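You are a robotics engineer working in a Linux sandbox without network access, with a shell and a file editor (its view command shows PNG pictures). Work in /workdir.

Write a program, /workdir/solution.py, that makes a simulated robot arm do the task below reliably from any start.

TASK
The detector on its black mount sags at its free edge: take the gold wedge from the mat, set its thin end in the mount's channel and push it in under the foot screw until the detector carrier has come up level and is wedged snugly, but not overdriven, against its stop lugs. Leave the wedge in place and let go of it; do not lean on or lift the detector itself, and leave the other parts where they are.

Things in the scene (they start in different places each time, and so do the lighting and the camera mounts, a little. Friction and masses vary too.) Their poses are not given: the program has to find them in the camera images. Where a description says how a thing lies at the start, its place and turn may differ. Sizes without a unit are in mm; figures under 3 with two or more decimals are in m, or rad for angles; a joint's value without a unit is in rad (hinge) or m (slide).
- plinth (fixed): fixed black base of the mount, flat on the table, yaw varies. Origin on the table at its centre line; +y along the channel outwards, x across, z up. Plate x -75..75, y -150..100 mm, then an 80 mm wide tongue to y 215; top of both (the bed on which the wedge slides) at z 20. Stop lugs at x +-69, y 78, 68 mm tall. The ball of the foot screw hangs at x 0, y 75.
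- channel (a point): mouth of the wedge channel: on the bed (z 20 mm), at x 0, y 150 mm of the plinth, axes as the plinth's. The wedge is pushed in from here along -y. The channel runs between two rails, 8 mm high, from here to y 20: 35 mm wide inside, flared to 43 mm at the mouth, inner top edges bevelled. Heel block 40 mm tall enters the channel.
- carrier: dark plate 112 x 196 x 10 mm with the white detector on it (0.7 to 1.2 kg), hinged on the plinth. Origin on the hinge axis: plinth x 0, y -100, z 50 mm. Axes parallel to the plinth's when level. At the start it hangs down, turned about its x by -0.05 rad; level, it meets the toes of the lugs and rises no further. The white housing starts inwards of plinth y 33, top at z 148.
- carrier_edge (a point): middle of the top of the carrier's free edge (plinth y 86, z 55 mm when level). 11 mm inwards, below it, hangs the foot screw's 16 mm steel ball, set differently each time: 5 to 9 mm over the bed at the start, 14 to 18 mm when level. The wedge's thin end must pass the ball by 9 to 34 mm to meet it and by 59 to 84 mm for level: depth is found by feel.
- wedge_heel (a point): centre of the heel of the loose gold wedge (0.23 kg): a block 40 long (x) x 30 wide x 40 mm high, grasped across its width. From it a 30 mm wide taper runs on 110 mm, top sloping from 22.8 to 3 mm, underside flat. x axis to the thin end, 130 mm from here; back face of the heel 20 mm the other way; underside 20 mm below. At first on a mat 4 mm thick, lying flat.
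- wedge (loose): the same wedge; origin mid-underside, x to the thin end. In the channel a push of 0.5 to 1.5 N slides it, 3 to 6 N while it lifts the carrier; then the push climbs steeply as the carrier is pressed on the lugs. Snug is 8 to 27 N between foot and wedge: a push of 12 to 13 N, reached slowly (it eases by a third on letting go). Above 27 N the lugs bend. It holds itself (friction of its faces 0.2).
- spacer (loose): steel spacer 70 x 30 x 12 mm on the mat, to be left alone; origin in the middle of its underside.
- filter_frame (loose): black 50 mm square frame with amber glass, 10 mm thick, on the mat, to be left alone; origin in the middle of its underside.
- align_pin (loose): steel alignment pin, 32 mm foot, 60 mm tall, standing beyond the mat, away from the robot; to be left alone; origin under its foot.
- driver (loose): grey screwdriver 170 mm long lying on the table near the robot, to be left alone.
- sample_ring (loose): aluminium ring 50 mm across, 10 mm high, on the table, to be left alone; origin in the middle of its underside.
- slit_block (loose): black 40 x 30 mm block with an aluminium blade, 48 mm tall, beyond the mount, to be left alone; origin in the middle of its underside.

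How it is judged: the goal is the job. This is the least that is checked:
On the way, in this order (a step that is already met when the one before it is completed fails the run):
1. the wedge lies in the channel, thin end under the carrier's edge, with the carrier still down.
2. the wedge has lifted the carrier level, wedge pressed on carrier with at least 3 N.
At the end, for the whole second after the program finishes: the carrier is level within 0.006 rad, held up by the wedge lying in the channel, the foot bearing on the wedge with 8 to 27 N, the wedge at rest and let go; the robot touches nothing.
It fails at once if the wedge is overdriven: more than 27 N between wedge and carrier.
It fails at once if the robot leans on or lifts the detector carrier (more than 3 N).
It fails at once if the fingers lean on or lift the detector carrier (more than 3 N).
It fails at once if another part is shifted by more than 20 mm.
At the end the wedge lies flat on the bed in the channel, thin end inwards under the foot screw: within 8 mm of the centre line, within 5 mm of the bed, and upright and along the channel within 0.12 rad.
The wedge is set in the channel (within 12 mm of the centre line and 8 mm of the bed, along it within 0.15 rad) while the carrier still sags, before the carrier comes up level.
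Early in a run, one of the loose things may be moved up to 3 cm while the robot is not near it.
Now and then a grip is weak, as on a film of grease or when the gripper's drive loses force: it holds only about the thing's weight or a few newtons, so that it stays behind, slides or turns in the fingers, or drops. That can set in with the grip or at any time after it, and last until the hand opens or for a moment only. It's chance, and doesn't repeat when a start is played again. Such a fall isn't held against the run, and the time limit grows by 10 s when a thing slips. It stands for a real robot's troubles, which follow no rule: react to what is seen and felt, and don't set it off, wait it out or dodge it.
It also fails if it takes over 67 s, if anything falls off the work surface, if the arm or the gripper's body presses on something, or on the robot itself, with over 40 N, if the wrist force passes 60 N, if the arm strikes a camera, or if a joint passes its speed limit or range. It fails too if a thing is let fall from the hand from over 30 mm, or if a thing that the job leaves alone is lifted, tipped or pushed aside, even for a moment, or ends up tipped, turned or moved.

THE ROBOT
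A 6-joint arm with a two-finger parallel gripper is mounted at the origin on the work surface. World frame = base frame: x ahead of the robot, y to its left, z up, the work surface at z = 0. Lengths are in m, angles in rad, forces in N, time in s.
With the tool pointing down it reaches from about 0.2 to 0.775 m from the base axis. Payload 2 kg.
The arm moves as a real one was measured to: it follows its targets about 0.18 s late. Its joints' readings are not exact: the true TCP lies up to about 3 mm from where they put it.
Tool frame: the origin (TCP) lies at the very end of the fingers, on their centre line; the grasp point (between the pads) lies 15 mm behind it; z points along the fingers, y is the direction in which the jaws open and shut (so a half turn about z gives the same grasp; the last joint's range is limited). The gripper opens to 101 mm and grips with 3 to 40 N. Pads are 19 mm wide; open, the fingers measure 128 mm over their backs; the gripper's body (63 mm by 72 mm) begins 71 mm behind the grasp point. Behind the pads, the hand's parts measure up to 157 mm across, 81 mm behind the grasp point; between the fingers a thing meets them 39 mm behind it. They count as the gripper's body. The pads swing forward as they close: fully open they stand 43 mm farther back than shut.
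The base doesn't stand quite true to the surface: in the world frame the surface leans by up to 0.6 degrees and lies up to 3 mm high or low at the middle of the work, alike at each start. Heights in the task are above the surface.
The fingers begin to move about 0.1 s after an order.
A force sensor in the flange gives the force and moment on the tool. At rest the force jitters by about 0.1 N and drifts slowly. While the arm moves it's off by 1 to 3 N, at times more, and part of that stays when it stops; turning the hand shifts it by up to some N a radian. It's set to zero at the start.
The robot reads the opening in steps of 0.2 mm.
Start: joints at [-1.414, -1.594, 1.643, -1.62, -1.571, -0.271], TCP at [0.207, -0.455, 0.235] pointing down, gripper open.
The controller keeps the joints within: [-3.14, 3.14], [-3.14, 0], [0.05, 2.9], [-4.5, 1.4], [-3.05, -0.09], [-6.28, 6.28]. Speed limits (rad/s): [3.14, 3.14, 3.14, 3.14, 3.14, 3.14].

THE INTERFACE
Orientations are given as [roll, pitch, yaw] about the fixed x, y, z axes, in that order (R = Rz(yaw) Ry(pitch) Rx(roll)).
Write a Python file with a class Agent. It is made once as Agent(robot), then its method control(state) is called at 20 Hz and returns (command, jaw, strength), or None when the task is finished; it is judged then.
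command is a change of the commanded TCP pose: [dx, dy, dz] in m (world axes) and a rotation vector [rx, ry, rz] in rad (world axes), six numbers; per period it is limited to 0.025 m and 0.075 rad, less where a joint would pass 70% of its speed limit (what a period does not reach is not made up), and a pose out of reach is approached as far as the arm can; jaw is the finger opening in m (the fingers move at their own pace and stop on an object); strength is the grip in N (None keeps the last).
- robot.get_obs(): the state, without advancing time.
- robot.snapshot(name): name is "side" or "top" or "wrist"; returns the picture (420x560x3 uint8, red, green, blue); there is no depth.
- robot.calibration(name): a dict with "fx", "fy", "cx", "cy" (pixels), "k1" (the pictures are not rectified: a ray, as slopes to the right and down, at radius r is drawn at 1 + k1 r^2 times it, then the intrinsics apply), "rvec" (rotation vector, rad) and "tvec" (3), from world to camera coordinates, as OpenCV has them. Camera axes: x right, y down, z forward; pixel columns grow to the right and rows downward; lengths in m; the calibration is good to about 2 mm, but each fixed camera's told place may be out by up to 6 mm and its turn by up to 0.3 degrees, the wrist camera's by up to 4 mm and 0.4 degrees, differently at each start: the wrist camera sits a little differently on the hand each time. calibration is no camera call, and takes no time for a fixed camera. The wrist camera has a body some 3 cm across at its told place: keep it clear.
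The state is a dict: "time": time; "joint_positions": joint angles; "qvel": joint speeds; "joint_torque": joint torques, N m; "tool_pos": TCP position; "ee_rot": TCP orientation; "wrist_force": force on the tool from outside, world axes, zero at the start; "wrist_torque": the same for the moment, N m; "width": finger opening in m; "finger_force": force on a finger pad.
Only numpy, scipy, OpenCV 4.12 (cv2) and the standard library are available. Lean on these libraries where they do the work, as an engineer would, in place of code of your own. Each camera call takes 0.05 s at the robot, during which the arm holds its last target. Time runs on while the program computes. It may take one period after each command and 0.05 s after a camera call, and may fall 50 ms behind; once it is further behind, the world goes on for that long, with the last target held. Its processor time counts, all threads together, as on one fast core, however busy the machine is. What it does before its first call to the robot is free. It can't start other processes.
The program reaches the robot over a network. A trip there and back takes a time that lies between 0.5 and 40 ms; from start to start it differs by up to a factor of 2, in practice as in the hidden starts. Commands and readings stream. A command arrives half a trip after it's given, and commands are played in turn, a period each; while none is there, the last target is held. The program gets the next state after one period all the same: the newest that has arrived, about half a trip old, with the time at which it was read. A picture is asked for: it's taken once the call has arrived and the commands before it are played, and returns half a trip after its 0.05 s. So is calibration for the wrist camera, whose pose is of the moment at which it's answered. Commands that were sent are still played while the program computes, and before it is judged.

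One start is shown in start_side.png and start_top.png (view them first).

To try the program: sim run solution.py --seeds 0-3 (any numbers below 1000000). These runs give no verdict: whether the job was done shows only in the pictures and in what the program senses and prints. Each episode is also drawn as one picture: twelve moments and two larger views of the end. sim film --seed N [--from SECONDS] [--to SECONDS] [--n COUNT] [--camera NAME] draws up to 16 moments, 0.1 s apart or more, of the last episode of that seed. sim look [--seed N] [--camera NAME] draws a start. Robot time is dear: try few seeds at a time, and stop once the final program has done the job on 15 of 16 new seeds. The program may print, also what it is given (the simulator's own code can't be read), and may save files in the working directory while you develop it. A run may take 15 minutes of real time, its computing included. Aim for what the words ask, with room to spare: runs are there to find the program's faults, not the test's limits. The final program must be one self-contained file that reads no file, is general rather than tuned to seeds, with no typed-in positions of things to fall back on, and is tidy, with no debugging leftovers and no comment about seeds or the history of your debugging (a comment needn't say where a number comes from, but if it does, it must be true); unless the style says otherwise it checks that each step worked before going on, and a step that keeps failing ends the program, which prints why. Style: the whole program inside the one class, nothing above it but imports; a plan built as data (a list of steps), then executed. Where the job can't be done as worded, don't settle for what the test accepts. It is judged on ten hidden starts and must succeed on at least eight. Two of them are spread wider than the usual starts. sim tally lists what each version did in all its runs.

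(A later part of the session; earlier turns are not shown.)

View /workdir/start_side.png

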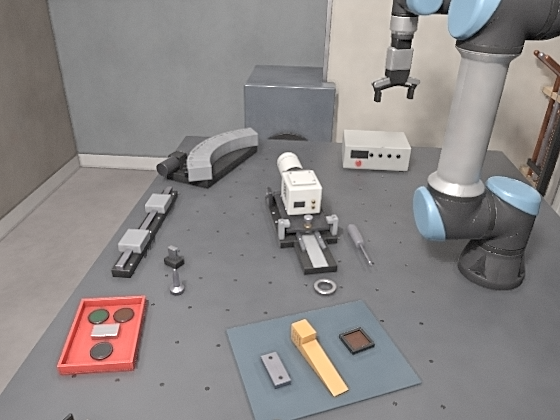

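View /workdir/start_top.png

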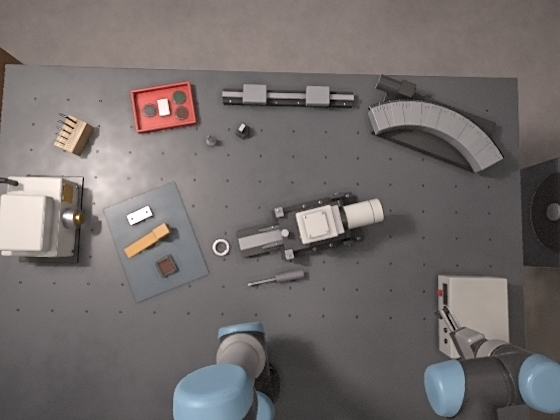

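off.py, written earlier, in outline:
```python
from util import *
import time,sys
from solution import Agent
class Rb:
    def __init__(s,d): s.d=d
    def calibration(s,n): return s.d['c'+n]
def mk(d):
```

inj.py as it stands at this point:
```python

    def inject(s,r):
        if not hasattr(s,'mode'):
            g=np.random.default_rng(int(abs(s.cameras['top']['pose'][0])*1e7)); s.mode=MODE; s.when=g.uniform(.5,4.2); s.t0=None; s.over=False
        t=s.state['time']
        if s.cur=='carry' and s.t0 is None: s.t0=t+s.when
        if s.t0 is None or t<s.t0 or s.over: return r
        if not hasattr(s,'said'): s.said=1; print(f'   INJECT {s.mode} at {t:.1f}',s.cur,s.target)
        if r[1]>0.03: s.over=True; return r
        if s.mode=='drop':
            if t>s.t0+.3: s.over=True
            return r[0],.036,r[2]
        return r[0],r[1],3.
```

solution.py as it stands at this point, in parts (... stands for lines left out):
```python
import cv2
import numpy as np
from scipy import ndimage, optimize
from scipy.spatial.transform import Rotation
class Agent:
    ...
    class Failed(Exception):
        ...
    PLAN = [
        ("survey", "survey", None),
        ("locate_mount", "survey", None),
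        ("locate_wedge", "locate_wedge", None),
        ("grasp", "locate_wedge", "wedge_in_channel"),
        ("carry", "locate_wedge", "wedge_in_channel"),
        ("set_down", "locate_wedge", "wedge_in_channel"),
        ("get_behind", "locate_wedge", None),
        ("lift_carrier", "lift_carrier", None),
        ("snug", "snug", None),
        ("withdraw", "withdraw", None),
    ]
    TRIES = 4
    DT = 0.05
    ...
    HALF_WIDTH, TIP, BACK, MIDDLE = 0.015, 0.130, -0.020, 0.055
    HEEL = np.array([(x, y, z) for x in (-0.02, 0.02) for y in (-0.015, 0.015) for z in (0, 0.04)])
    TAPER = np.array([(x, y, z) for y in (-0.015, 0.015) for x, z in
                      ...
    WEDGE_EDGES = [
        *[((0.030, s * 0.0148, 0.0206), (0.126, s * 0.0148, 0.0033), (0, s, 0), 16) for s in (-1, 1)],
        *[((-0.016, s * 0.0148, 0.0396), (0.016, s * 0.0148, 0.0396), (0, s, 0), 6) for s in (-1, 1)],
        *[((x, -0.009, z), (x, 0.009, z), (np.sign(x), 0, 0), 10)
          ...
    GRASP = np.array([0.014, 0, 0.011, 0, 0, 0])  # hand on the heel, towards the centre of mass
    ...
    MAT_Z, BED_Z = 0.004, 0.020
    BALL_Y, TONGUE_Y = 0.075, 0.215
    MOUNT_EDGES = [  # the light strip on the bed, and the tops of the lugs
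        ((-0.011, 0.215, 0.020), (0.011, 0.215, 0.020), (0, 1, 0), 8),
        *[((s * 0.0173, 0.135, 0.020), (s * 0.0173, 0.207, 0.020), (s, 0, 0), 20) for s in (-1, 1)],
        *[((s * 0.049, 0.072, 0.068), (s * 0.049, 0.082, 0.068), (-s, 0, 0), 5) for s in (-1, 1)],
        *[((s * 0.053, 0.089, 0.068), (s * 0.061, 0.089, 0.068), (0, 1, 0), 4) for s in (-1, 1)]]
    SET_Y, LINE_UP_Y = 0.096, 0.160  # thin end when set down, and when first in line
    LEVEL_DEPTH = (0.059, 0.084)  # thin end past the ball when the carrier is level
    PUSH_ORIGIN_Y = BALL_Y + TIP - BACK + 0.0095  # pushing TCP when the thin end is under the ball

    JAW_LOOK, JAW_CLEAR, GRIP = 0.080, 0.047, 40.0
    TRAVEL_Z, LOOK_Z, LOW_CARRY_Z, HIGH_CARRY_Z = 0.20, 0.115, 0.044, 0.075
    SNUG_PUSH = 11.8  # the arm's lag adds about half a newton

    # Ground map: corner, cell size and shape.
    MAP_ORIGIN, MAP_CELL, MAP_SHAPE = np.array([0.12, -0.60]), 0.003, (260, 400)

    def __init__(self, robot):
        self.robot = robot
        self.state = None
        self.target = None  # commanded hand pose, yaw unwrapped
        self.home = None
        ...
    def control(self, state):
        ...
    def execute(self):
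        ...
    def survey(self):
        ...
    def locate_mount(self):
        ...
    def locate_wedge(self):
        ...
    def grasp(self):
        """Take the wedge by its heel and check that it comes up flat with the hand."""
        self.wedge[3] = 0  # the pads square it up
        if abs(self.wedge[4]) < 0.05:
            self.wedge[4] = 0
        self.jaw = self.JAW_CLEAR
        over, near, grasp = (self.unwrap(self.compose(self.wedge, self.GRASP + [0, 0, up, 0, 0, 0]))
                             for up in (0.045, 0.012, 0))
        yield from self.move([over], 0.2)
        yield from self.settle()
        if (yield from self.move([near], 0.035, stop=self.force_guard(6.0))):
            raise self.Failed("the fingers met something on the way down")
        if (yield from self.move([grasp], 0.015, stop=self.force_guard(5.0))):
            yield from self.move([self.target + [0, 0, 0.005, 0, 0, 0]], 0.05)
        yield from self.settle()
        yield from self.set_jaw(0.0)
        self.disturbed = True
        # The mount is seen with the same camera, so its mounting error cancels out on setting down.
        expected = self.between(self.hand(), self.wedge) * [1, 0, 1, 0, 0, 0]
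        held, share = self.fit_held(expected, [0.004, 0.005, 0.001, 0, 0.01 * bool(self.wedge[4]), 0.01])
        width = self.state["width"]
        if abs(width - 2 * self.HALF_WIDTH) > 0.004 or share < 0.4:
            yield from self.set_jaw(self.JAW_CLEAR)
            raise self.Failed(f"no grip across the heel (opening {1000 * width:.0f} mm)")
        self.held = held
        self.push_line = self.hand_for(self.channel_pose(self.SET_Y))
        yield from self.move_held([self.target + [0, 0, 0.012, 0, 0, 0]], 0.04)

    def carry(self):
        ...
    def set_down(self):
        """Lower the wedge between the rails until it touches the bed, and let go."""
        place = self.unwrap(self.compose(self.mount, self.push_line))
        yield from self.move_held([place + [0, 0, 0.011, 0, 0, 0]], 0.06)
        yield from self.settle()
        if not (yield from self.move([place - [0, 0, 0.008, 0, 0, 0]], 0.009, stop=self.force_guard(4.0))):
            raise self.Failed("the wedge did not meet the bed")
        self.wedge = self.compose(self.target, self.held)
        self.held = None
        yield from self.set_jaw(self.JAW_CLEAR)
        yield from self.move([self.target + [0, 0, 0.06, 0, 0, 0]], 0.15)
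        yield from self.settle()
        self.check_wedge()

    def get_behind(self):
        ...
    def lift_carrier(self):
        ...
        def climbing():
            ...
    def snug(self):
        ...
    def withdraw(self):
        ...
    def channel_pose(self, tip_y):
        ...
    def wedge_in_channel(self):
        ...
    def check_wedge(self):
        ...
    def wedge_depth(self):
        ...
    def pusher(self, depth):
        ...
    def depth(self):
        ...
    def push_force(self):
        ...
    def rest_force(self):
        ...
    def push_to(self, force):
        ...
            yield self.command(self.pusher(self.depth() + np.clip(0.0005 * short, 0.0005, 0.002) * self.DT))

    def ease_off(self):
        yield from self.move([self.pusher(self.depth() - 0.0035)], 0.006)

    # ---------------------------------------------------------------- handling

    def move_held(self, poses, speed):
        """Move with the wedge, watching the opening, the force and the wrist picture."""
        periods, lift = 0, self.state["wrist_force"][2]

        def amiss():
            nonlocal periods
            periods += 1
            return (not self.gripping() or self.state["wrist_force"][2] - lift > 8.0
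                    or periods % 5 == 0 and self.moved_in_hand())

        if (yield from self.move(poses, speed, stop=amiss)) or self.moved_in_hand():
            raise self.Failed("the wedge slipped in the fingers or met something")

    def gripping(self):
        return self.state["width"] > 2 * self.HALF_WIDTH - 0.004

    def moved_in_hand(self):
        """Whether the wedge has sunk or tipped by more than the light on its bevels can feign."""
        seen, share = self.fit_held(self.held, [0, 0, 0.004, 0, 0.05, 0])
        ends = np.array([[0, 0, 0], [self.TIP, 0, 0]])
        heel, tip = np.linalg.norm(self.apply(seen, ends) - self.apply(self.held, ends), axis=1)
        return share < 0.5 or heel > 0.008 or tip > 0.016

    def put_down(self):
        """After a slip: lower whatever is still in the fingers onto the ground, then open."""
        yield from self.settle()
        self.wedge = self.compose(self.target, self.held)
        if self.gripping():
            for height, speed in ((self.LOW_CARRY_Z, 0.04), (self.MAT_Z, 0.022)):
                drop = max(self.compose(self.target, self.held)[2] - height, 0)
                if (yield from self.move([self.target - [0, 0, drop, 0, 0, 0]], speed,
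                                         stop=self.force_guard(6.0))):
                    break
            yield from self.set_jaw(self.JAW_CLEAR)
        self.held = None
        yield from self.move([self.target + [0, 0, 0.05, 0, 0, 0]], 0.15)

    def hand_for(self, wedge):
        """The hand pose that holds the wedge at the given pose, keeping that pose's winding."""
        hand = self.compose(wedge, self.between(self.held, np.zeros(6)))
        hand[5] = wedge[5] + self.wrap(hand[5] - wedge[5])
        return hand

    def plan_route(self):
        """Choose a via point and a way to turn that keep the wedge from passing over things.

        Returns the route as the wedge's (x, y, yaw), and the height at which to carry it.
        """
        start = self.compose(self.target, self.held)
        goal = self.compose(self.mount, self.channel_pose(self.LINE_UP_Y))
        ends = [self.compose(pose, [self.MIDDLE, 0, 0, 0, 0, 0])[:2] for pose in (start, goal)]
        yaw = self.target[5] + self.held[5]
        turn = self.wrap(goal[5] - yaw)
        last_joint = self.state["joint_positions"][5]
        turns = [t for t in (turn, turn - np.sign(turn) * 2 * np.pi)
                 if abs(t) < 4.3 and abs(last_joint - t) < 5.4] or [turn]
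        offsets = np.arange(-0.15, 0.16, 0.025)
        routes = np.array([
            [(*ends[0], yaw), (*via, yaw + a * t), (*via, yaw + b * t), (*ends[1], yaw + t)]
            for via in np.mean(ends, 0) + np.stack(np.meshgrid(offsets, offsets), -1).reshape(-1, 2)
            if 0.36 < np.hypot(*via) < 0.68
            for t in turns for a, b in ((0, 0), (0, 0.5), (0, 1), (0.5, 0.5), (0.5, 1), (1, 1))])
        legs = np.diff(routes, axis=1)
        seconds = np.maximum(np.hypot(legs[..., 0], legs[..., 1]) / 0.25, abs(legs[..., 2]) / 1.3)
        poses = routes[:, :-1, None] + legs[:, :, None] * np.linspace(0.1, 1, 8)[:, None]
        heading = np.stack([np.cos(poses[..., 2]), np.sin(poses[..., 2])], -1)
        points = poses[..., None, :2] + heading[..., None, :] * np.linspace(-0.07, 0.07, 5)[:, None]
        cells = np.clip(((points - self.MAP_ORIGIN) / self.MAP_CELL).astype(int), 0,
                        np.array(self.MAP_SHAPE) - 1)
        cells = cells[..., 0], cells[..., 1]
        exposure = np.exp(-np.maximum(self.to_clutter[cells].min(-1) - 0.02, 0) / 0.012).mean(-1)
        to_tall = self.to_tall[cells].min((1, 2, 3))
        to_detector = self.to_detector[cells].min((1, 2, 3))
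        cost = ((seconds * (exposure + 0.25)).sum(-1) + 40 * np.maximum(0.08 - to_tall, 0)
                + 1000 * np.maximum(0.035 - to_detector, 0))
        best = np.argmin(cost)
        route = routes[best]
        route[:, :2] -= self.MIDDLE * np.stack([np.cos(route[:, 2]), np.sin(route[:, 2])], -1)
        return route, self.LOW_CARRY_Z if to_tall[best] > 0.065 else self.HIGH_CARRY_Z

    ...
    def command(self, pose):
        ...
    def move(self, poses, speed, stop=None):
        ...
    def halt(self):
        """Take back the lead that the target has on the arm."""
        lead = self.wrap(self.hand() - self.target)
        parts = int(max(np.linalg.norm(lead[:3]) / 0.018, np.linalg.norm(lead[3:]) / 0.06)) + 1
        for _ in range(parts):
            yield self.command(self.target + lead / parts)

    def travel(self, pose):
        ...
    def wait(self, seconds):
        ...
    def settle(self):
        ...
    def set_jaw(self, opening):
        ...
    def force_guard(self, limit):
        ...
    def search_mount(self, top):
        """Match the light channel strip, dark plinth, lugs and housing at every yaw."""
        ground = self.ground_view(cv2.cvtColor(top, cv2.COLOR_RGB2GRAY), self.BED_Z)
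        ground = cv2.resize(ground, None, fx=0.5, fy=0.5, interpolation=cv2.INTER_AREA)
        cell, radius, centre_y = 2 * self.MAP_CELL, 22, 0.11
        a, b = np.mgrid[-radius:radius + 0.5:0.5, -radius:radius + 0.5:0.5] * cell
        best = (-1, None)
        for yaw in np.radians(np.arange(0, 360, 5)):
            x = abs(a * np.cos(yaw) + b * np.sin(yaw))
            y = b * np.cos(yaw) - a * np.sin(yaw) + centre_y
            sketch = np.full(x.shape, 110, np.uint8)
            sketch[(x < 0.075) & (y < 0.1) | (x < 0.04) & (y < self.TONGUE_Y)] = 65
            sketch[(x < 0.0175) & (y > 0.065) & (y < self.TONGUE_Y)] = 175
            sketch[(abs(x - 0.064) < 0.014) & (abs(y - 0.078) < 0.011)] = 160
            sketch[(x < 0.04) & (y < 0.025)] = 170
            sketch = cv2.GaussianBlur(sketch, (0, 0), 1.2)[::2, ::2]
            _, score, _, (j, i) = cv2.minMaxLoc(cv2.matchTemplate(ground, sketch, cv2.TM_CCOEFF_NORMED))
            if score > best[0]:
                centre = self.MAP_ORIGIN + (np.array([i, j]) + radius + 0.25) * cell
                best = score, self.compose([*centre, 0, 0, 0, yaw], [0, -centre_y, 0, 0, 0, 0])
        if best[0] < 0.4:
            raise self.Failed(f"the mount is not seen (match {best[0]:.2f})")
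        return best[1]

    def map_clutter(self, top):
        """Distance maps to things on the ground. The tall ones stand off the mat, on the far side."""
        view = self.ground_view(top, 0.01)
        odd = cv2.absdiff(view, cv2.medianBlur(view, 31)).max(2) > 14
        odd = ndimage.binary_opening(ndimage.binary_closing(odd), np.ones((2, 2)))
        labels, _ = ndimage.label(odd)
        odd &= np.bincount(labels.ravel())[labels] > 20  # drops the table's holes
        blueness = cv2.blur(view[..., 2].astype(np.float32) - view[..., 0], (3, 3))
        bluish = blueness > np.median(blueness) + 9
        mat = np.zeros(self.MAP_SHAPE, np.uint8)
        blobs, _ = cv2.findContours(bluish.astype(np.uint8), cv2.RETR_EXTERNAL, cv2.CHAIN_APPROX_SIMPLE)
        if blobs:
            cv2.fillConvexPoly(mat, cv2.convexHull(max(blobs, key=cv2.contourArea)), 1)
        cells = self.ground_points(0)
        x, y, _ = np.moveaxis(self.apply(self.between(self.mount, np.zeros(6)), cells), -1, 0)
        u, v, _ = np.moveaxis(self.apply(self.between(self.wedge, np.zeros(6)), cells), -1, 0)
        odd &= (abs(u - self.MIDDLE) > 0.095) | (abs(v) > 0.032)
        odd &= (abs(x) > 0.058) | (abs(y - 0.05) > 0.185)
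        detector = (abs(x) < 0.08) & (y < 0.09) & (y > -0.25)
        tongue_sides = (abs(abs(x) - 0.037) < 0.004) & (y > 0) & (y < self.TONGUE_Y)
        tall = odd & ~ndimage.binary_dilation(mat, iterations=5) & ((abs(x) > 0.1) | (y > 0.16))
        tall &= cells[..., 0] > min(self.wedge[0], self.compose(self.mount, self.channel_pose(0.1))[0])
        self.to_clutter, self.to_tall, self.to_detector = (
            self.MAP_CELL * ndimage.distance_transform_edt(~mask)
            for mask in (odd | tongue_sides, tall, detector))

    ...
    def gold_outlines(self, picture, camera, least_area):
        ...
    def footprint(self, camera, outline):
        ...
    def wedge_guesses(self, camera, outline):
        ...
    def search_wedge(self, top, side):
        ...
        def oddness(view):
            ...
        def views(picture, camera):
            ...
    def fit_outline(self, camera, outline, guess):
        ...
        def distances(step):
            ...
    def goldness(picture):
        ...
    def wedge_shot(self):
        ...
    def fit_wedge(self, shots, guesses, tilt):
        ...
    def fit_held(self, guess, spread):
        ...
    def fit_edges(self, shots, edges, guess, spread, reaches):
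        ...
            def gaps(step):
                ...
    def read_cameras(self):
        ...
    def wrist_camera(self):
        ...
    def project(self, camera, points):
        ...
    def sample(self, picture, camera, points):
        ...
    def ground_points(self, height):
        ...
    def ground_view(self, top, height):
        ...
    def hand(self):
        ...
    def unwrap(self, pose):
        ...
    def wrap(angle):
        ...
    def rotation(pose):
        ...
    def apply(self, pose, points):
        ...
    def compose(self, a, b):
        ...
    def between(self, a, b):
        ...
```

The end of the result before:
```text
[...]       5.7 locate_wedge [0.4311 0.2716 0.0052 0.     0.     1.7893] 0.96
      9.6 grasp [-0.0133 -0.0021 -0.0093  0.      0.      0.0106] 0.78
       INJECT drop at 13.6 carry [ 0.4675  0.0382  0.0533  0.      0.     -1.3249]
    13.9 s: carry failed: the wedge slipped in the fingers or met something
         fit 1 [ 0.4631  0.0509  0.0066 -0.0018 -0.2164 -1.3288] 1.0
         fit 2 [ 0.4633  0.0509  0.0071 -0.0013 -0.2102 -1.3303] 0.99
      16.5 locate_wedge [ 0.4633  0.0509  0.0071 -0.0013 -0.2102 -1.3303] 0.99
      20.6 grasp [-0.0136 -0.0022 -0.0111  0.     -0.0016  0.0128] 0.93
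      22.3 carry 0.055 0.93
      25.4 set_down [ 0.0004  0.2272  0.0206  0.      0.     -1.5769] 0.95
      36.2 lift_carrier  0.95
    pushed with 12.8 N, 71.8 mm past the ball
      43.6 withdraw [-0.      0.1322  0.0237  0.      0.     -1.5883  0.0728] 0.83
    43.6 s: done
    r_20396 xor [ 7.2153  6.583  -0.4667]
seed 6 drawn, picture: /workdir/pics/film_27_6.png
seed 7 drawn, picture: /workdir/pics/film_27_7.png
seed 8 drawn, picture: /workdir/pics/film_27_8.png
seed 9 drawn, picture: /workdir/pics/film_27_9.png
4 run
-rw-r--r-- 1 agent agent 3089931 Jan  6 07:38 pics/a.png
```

```bash
cd /workdir; sim film --seed 7 --from 19.4 --to 20.95 --n 16 --camera side; sim film --seed 7 --from 19.4 --to 20.95 --n 16 --camera wrist
```

```text
picture: /workdir/pics/part_0_7.png
picture: /workdir/pics/part_1_7.png
```

View /workdir/pics/part_0_7.png

View /workdir/pics/part_1_7.png

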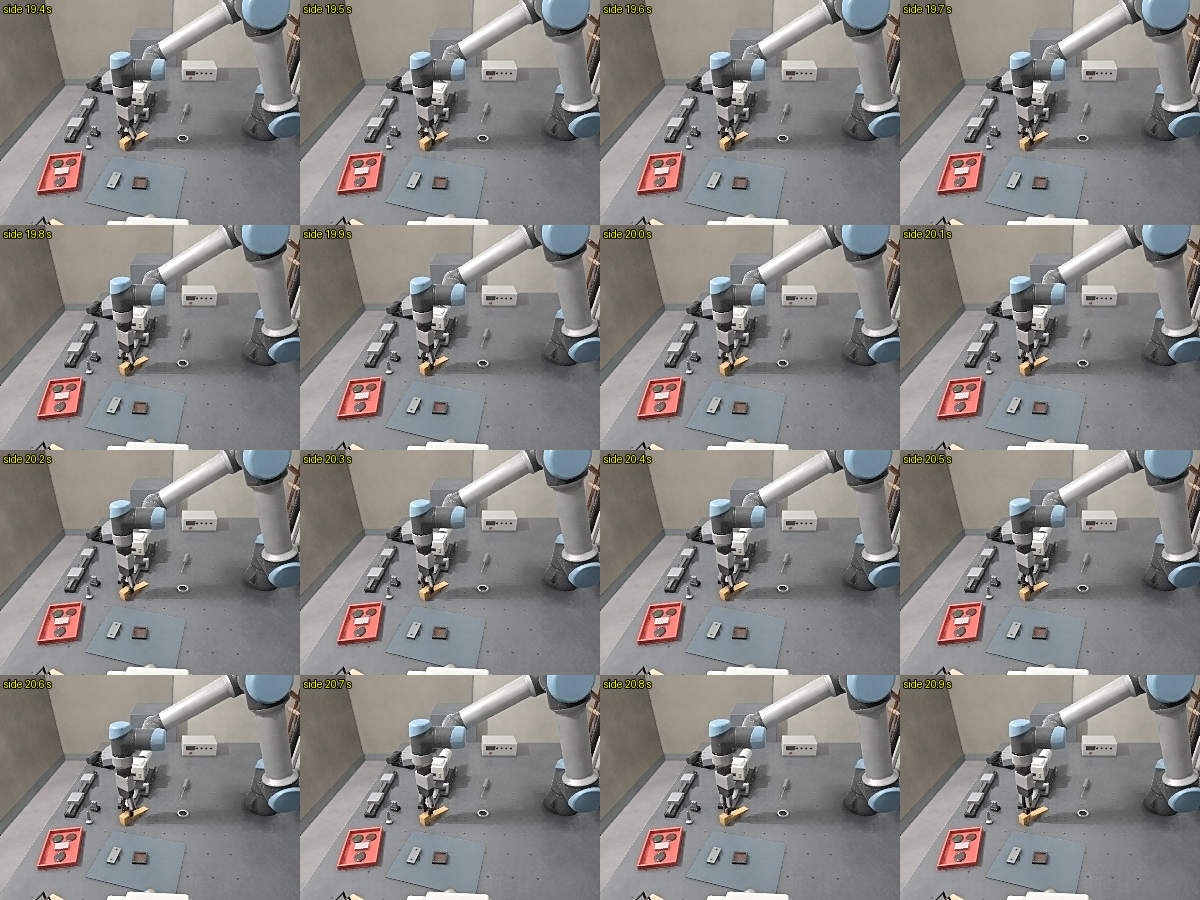

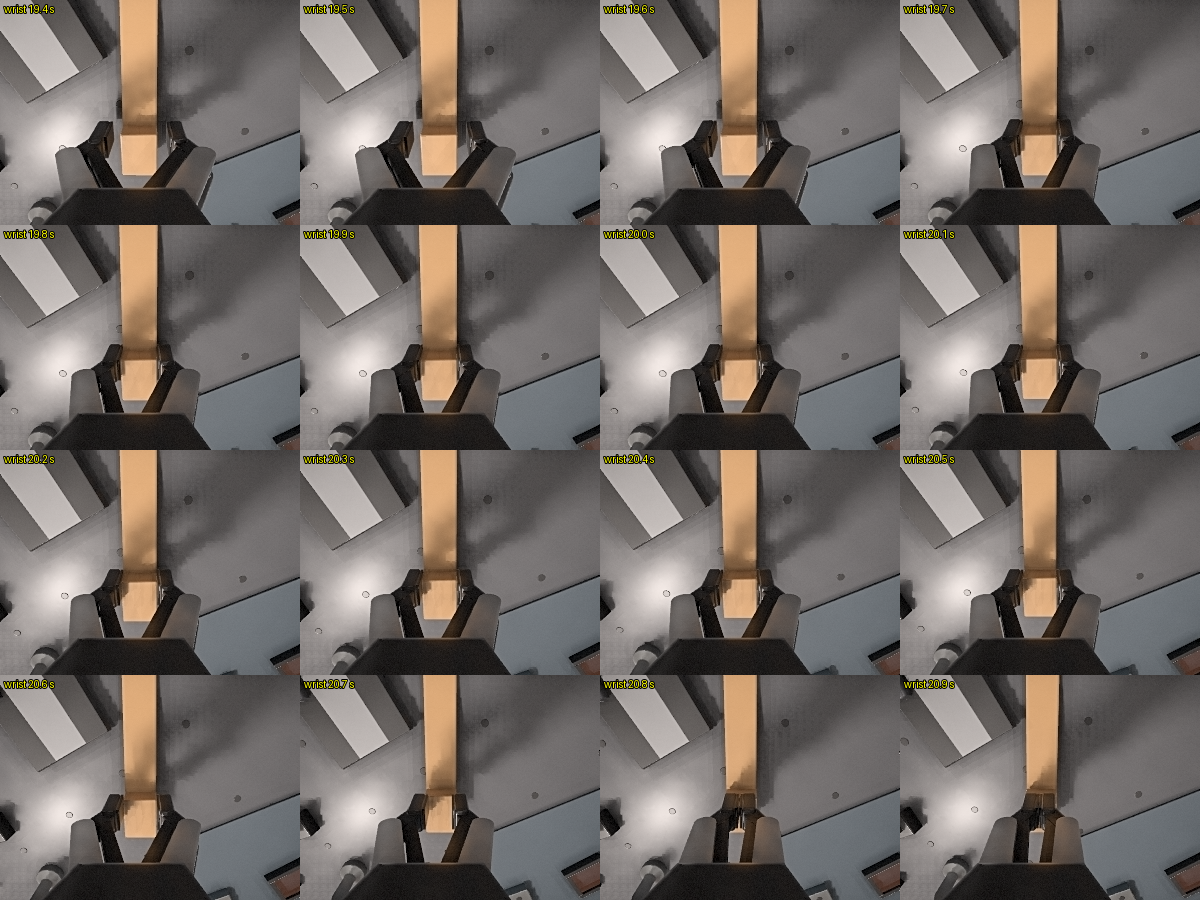

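```bash
cd /workdir; python3 - <<'E'
s=open('solution.py').read()
def rep(a,b):
    global s
    assert s.count(a)==1,a
    s=s.replace(a,b)
def cut(a,b,new):
    global s
    i=s.index(a); j=s.index(b,i); s=s[:i]+new+s[j:]
rep('''"""Take back the lead that the target has on the arm."""
        lead = self.wrap(self.hand() - self.target)
''','''"""Take back the lead that the target has on the arm, but never by going down."""
        lead = self.wrap(self.hand() - self.target)
        lead[2] = max(lead[2], 0)
''')
cut("    def put_down","    def hand_for",'''    def put_down(self):
        """After a slip: lower whatever is still in the fingers onto the ground, open and rise."""
        self.wedge, self.held = self.compose(self.target, self.held), None
        if self.gripping():
            yield from self.wait(0.2)
            ground, touched = self.target - [0, 0, self.wedge[2], 0, 0, 0], self.force_guard(5.0)
            yield from self.move([ground], 0.02, stop=lambda: touched() or not self.gripping())
        if self.gripping():
            yield from self.set_jaw(self.JAW_CLEAR)
        self.jaw = self.JAW_CLEAR
        yield from self.move([self.target + [0, 0, 0.05, 0, 0, 0]], 0.15)

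''')
rep('''        if (yield from self.move(poses, speed, stop=amiss)) or self.moved_in_hand():
''','''        if (yield from self.move(poses, speed, stop=amiss)) or (yield from self.wait(0.15)) or self.moved_in_hand():
''')
cut("        if (yield from self.move(poses, speed, stop=amiss))","            raise","""        stopped = yield from self.move(poses, speed, stop=amiss)
        if not stopped:
            yield from self.wait(pause)
        if stopped or self.moved_in_hand():
""")
rep("def move_held(self, poses, speed):","def move_held(self, poses, speed, pause=0.0):")
rep("[0, 0, 0.012, 0, 0, 0]], 0.04)","[0, 0, 0.012, 0, 0, 0]], 0.04, pause=0.25)")
rep('''0.011, 0, 0, 0]], 0.06)
        yield from self.settle()
''','''0.011, 0, 0, 0]], 0.06, pause=0.35)
''')
open('solution.py','w').write(s)
E
python3 mkdbg.py inj.py; sed -i 's/=MODE/="weak"/' dbg.py; sim run dbg.py --seeds 10-13
```

View /workdir/pics/a.png

```text
seed 10: ran (49.33 s, 0.09 s of it while the program computed)
  peaks (forces smoothed over 0.04 s; joint_speed as a share of its limit): {'wrist_N': 12.4, 'joint_speed': 0.45}
  printed:
      2.9 locate_mount [ 0.5771 -0.1943 -0.0002  0.      0.     -0.2139] 0.92
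      6.2 locate_wedge [0.3907 0.1972 0.0026 0.     0.     1.4712] 1.0
      10.3 grasp [-0.0129  0.0024 -0.0093  0.      0.     -0.0162] 0.97
       INJECT weak at 11.2 carry [0.4415 0.1825 0.0533 0.     0.     1.8287]
    11.6 s: carry failed: the wedge slipped in the fingers or met something
         fit 1 [ 0.4293  0.1767 -0.0008  0.0024 -0.113   1.7523] 0.86
         fit 2 [ 0.4291  0.1758  0.0027  0.0131 -0.0083  1.7539] 0.93
      16.3 locate_wedge [ 0.4291  0.1758  0.0027  0.0131 -0.0083  1.7539] 0.93
      20.6 grasp [-0.0134  0.0024 -0.0097  0.      0.     -0.0169] 0.82
      24.8 carry 0.054 0.93
      28.1 set_down [-0.0003  0.2274  0.0226  0.      0.     -1.5683] 0.97
      40.5 lift_carrier  0.97
    pushed with 12.5 N, 79.5 mm past the ball
      47.9 withdraw [-0.      0.129   0.0207  0.      0.     -1.5471  0.076 ] 0.86
    47.9 s: done
    r_32745 xor [ 4.271  20.3676 -0.6833]
seed 11: ran (36.2 s, 0.12 s of it while the program computed)
  peaks (forces smoothed over 0.04 s; joint_speed as a share of its limit): {'wrist_N': 11.44, 'joint_speed': 0.39}
  printed:
      2.8 locate_mount [ 0.5108 -0.1498  0.0004  0.      0.     -0.2848] 0.94
      4.4 locate_wedge [ 0.4327  0.2825  0.0036  0.      0.     -1.275 ] 0.99
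      8.5 grasp [-0.0116 -0.0019 -0.0098  0.      0.      0.0109] 0.97
      11.4 carry 0.054 0.78
       INJECT weak at 12.5 set_down [ 0.5728  0.0555  0.0376  0.      0.     -1.8665]
      14.4 set_down [-0.0006  0.2257  0.0246  0.      0.     -1.5823] 0.85
      27.4 lift_carrier  0.85
    pushed with 11.8 N, 83.2 mm past the ball
      34.7 withdraw [-0.0009  0.1239  0.0256  0.      0.     -1.5763  0.0811] 0.84
    34.7 s: done
    r_6513 xor [ 0.6063  1.9804 -0.7797]
seed 12: ran (39.49 s, 0.08 s of it while the program computed)
  peaks (forces smoothed over 0.04 s; joint_speed as a share of its limit): {'wrist_N': 14.33, 'joint_speed': 0.32}
  printed:
      2.4 locate_mount [ 0.4577 -0.2285  0.0042  0.      0.      0.2431] 1.0
      4.3 locate_wedge [ 0.5988  0.2882  0.0074  0.      0.     -1.5188] 0.86
      8.4 grasp [-0.0118  0.     -0.01    0.      0.     -0.0011] 0.8
      12.2 carry 0.085 0.8
       INJECT weak at 12.3 set_down [ 0.4061 -0.0206  0.079   0.      0.     -1.3266]
    12.6 s: set_down failed: the wedge slipped in the fingers or met something
         fit 1 [ 0.4043 -0.0093  0.0402 -0.0008  0.2291 -1.3307] 0.82
         fit 2 [ 0.4043 -0.0067  0.0242  0.0131 -0.041  -1.3336] 0.97
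      17.4 locate_wedge [ 0.4043 -0.0067  0.0242  0.0131 -0.041  -1.3336] 0.97
      30.0 lift_carrier  0.97
    pushed with 12.3 N, 78.8 mm past the ball
      38.0 withdraw [ 0.0004  0.1248  0.0191  0.      0.     -1.5775  0.0802] 0.88
    38.0 s: done
    r_6853 xor [ 6.187  21.2207 -0.6167]
seed 13: ran (49.54 s, 0.09 s of it while the program computed)
  peaks (forces smoothed over 0.04 s; joint_speed as a share of its limit): {'wrist_N': 13.07, 'joint_speed': 0.37}
  printed:
      3.7 locate_mount [ 0.5215 -0.1082  0.0018  0.      0.     -0.2295] 0.98
      5.3 locate_wedge [ 0.5198  0.3633  0.0058  0.      0.     -1.7556] 1.0
      9.4 grasp [-0.0127 -0.0027 -0.0106  0.      0.      0.0191] 0.97
       INJECT weak at 10.6 carry [ 0.5212  0.2934  0.0856  0.      0.     -1.7556]
    11.0 s: carry failed: the wedge slipped in the fingers or met something
         fit 1 [ 0.5206  0.3104  0.0046  0.0001 -0.0205 -1.7587] 1.0
         fit 2 [ 0.5208  0.3104  0.0051  0.0038 -0.0223 -1.7597] 1.0
      16.8 locate_wedge [ 0.5208  0.3104  0.0051  0.0038 -0.0223 -1.7597] 1.0
      21.0 grasp [-0.0139 -0.0027 -0.0098  0.      0.      0.0185] 0.95
      23.9 carry 0.085 0.95
      27.8 set_down [-0.0005  0.226   0.0217  0.      0.     -1.5717] 0.94
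      40.7 lift_carrier  0.94
    pushed with 12.5 N, 82.5 mm past the ball
      48.1 withdraw [-0.0009  0.122   0.0208  0.      0.     -1.5893  0.083 ] 0.77
    48.1 s: done
    r_49681 xor [ 2.7864 19.1189 -0.4333]
seed 10 drawn, picture: /workdir/pics/film_31_10.png
seed 11 drawn, picture: /workdir/pics/film_31_11.png
seed 12 drawn, picture: /workdir/pics/film_31_12.png
seed 13 drawn, picture: /workdir/pics/film_31_13.png
4 run
```

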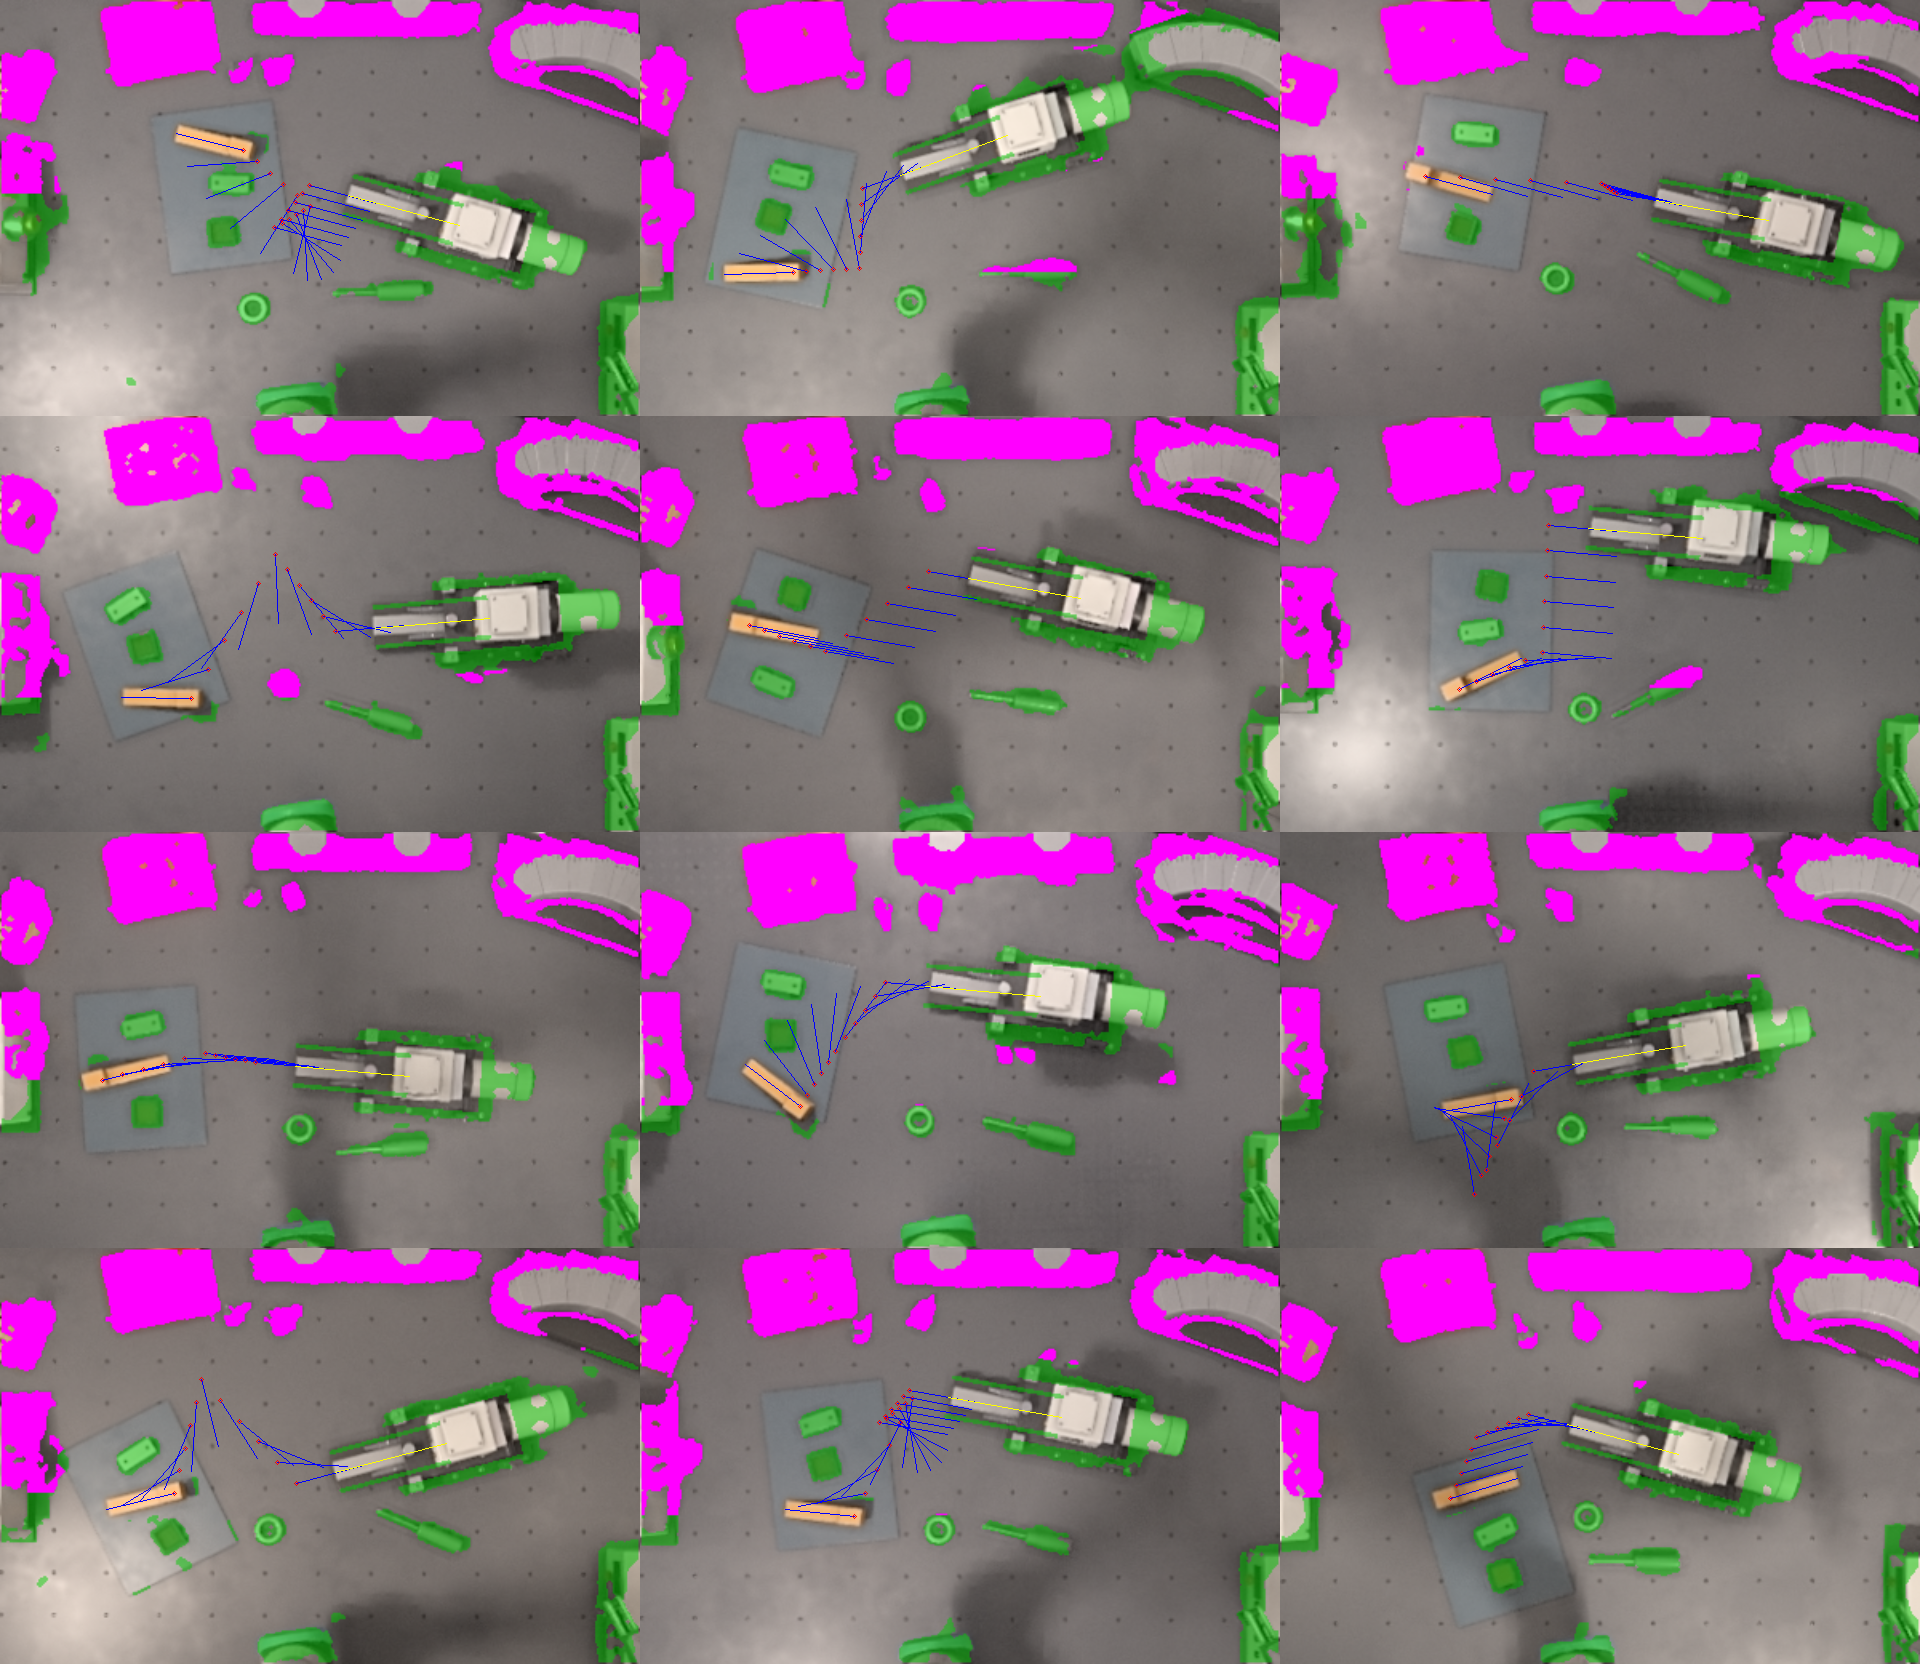

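```bash
cd /workdir; python3 - <<'E'
s=open('solution.py').read()
def rep(a,b):
    global s
    assert s.count(a)==1,a
    s=s.replace(a,b)
rep("(exposure + 0.25)","(exposure + 0.09)")
rep("np.array([0.12, -0.60]), 0.003, (260, 400)","np.array([0.09, -0.63]), 0.003, (290, 420)")
rep("self.target - [0, 0, self.wedge[2], 0, 0, 0], self.force_guard(5.0)","self.target - [0, 0, self.wedge[2], 0, 0, 0], self.force_guard(9.0)")
rep('''        self.to_clutter, self''','''        tall &= (abs(u - self.MIDDLE) > 0.115) | (abs(v) > 0.055)  # the wedge's shadow
        self.to_clutter, self''')
rep('''            raise self.Failed(f"the mount is not seen''','''            raise self.Failed(f"the mount is not seen''')
open('solution.py','w').write(s)
E
cat > off2.py <<'E'
from off import *
import solution,glob
L=[]
mm=cv2.minMaxLoc; sc=[]
def spy(x): r=mm(x); sc.append(r[1]); return r
cv2.minMaxLoc=spy
D=[load(f's{i}') for i in (0,1,2,4,7,8,9)]
for n in sys.argv[1:]:
    d=load(n); e=dict(D[0]); e['top']=d['pics'][0][3]; e['side']=d['pics'][1][3]
    for k in('top','side'):
        p=d['cams'][k]['pose']; R=Ro.from_euler('xyz',p[3:]).inv(); e['c'+k]=dict(e['c'+k],rvec=R.as_rotvec(),tvec=-R.apply(p[:3]))
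    D.append(e)
for d in D:
    sc.clear(); L.append(show(d)[0]); s=np.array(sc); k=s.argmax(); print('   match',s.max().round(2),np.roll(s,-k)[6:-6].max().round(2))
save('a',grid(L,3))
E
python3 off2.py r_6853 r_49681
sed -i "s/        return r\[0\],r\[1\],3\./        if s.mode=='moment' and t>s.t0+.3: s.over=True\n        return r[0],r[1],3./" inj.py
python3 mkdbg.py inj.py; sed -i 's/=MODE/="moment"/; s/uniform(.5,4.2)/uniform(1.2,3.3)/' dbg.py; sim run dbg.py --seeds 14-16
```

View /workdir/pics/a.png

```text
[ 0.477  -0.2608 -0.2618] [0.6173 0.143  0.005  0.     0.     1.3233] 0.044 [0.0967 0.0507 0.0585 0.0232]
   match 0.81 0.53
[ 0.6451 -0.0899  0.3491] [0.3891 0.3116 0.0042 0.     0.     1.5927] 0.044 [0.1121 0.0512 0.0527 0.0326]
   match 0.74 0.51
[ 0.4864 -0.3168 -0.1745] [ 0.5692  0.3275  0.0047  0.      0.     -1.8367] 0.044 [0.1011 0.0398 0.05   0.0139]
   match 0.77 0.52
[ 0.5584 -0.2268 -0.1745] [ 0.507   0.3955  0.0077  0.      0.     -1.7522] 0.075 [0.1012 0.0409 0.0499 0.0142]
   match 0.75 0.53
[ 0.5919 -0.1501 -0.0873] [0.3856 0.2987 0.0041 0.     0.     0.926 ] 0.044 [0.0924 0.0492 0.0583 0.0298]
   match 0.62 0.55
[ 0.5006 -0.1608  0.1745] [0.398  0.1659 0.0061 0.     0.     1.7428] 0.044 [0.0934 0.0404 0.0516 0.0274]
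   match 0.73 0.5
[ 0.534  -0.2368  0.2618] [0.4392 0.2731 0.0043 0.     0.     1.7948] 0.044 [0.1004 0.0562 0.0551 0.0317]
   match 0.78 0.54
[ 0.462  -0.2248  0.2618] [ 0.6021  0.2929  0.0055  0.      0.     -1.5313] 0.075 [0.1031 0.0536 0.0483 0.0154]
   match 0.72 0.53
[ 0.5404 -0.0948 -0.1745] [ 0.5287  0.3644  0.0031  0.      0.     -1.7572] 0.075 [0.1076 0.0541 0.0567 0.0125]
   match 0.75 0.56
seed 14: ran (33.22 s, 0.1 s of it while the program computed)
  peaks (forces smoothed over 0.04 s; joint_speed as a share of its limit): {'wrist_N': 12.98, 'joint_speed': 0.36}
  printed:
      2.9 locate_mount [ 0.636  -0.167   0.0021  0.      0.      0.2126] 0.95
      4.7 locate_wedge [ 0.4973  0.1452  0.006   0.      0.     -0.015 ] 0.86
      8.9 grasp [-0.012  -0.0013 -0.0095  0.      0.      0.0002] 0.8
       INJECT moment at 10.7 carry [ 0.5779  0.1053  0.0535  0.      0.     -1.3512]
      11.7 carry 0.054 0.88
      14.5 set_down [ 0.0005  0.2266  0.0224  0.      0.     -1.5682] 0.95
      24.5 lift_carrier  0.95
    pushed with 12.4 N, 68.0 mm past the ball
      31.8 withdraw [ 0.0006  0.1385  0.0217  0.      0.     -1.5723  0.0665] 0.91
    31.8 s: done
    r_72851 xor [ 3.1069  8.8602 -0.7667]
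seed 15: ran (48.6 s, 0.11 s of it while the program computed)
  peaks (forces smoothed over 0.04 s; joint_speed as a share of its limit): {'wrist_N': 17.28, 'joint_speed': 0.35}
  printed:
      4.1 locate_mount [ 0.5726 -0.0497  0.0039  0.      0.     -0.2781] 0.94
      6.0 locate_wedge [ 0.3061  0.3775  0.0063  0.      0.     -1.3738] 0.86
      10.2 grasp [-0.0109  0.0035 -0.0094  0.      0.     -0.0215] 0.81
       INJECT moment at 12.1 carry [ 0.5931  0.3286  0.0534  0.      0.     -1.423 ]
    12.6 s: carry failed: the wedge slipped in the fingers or met something
         fit 1 [ 0.5986  0.3315  0.0182 -0.0017  0.2108 -1.4518] 0.84
         fit 2 [ 0.5988  0.3339  0.0039  0.0028  0.0105 -1.454 ] 0.91
      17.2 locate_wedge [ 0.5988  0.3339  0.0039  0.0028  0.0105 -1.454 ] 0.91
      21.3 grasp [-0.0115  0.0036 -0.0109 -0.      0.     -0.022 ] 0.78
      23.5 carry 0.055 0.81
      26.8 set_down [ 0.0001  0.2263  0.0219  0.      0.     -1.5675] 0.85
      39.8 lift_carrier  0.85
    pushed with 12.3 N, 83.3 mm past the ball
      47.1 withdraw [ 0.      0.1209  0.0203  0.      0.     -1.5654  0.0841] 0.77
    47.1 s: done
    r_53517 xor [ 5.2237 19.1694 -0.4167]
seed 16: ran (43.85 s, 0.09 s of it while the program computed)
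  peaks (forces smoothed over 0.04 s; joint_speed as a share of its limit): {'wrist_N': 30.79, 'joint_speed': 0.32}
  printed:
      2.8 locate_mount [ 0.6061 -0.2403  0.0049  0.      0.     -0.0938] 1.0
      4.9 locate_wedge [ 0.3781  0.3252  0.0065  0.      0.     -0.9594] 0.86
      9.1 grasp [-0.0117  0.0003 -0.01    0.      0.     -0.0032] 0.8
       INJECT moment at 10.6 carry [ 0.5108  0.1822  0.054   0.      0.     -0.9594]
    11.0 s: carry failed: the wedge slipped in the fingers or met something
         fit 1 [ 0.5004  0.1986  0.0036  0.0023 -0.0521 -0.9621] 0.86
         fit 2 [ 0.5005  0.1989  0.0076  0.0087  0.0306 -0.9605] 0.86
      15.6 locate_wedge [ 0.5005  0.1989  0.0076  0.0087  0.0306 -0.9605] 0.86
      19.8 grasp [-0.0122  0.0004 -0.0113  0.      0.     -0.0052] 0.82
      22.4 carry 0.055 0.8
      25.8 set_down [-0.0001  0.2204  0.0214  0.      0.     -1.5651] 0.83
      35.0 lift_carrier  0.83
    pushed with 12.3 N, 65.3 mm past the ball
      42.4 withdraw [-0.0003  0.1412  0.0221  0.      0.     -1.566   0.0638] 0.95
    42.4 s: done
    r_80514 xor [ 3.0344 16.557  -0.6   ]
seed 14 drawn, picture: /workdir/pics/film_34_14.png
seed 15 drawn, picture: /workdir/pics/film_34_15.png
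seed 16 drawn, picture: /workdir/pics/film_34_16.png
3 run
```

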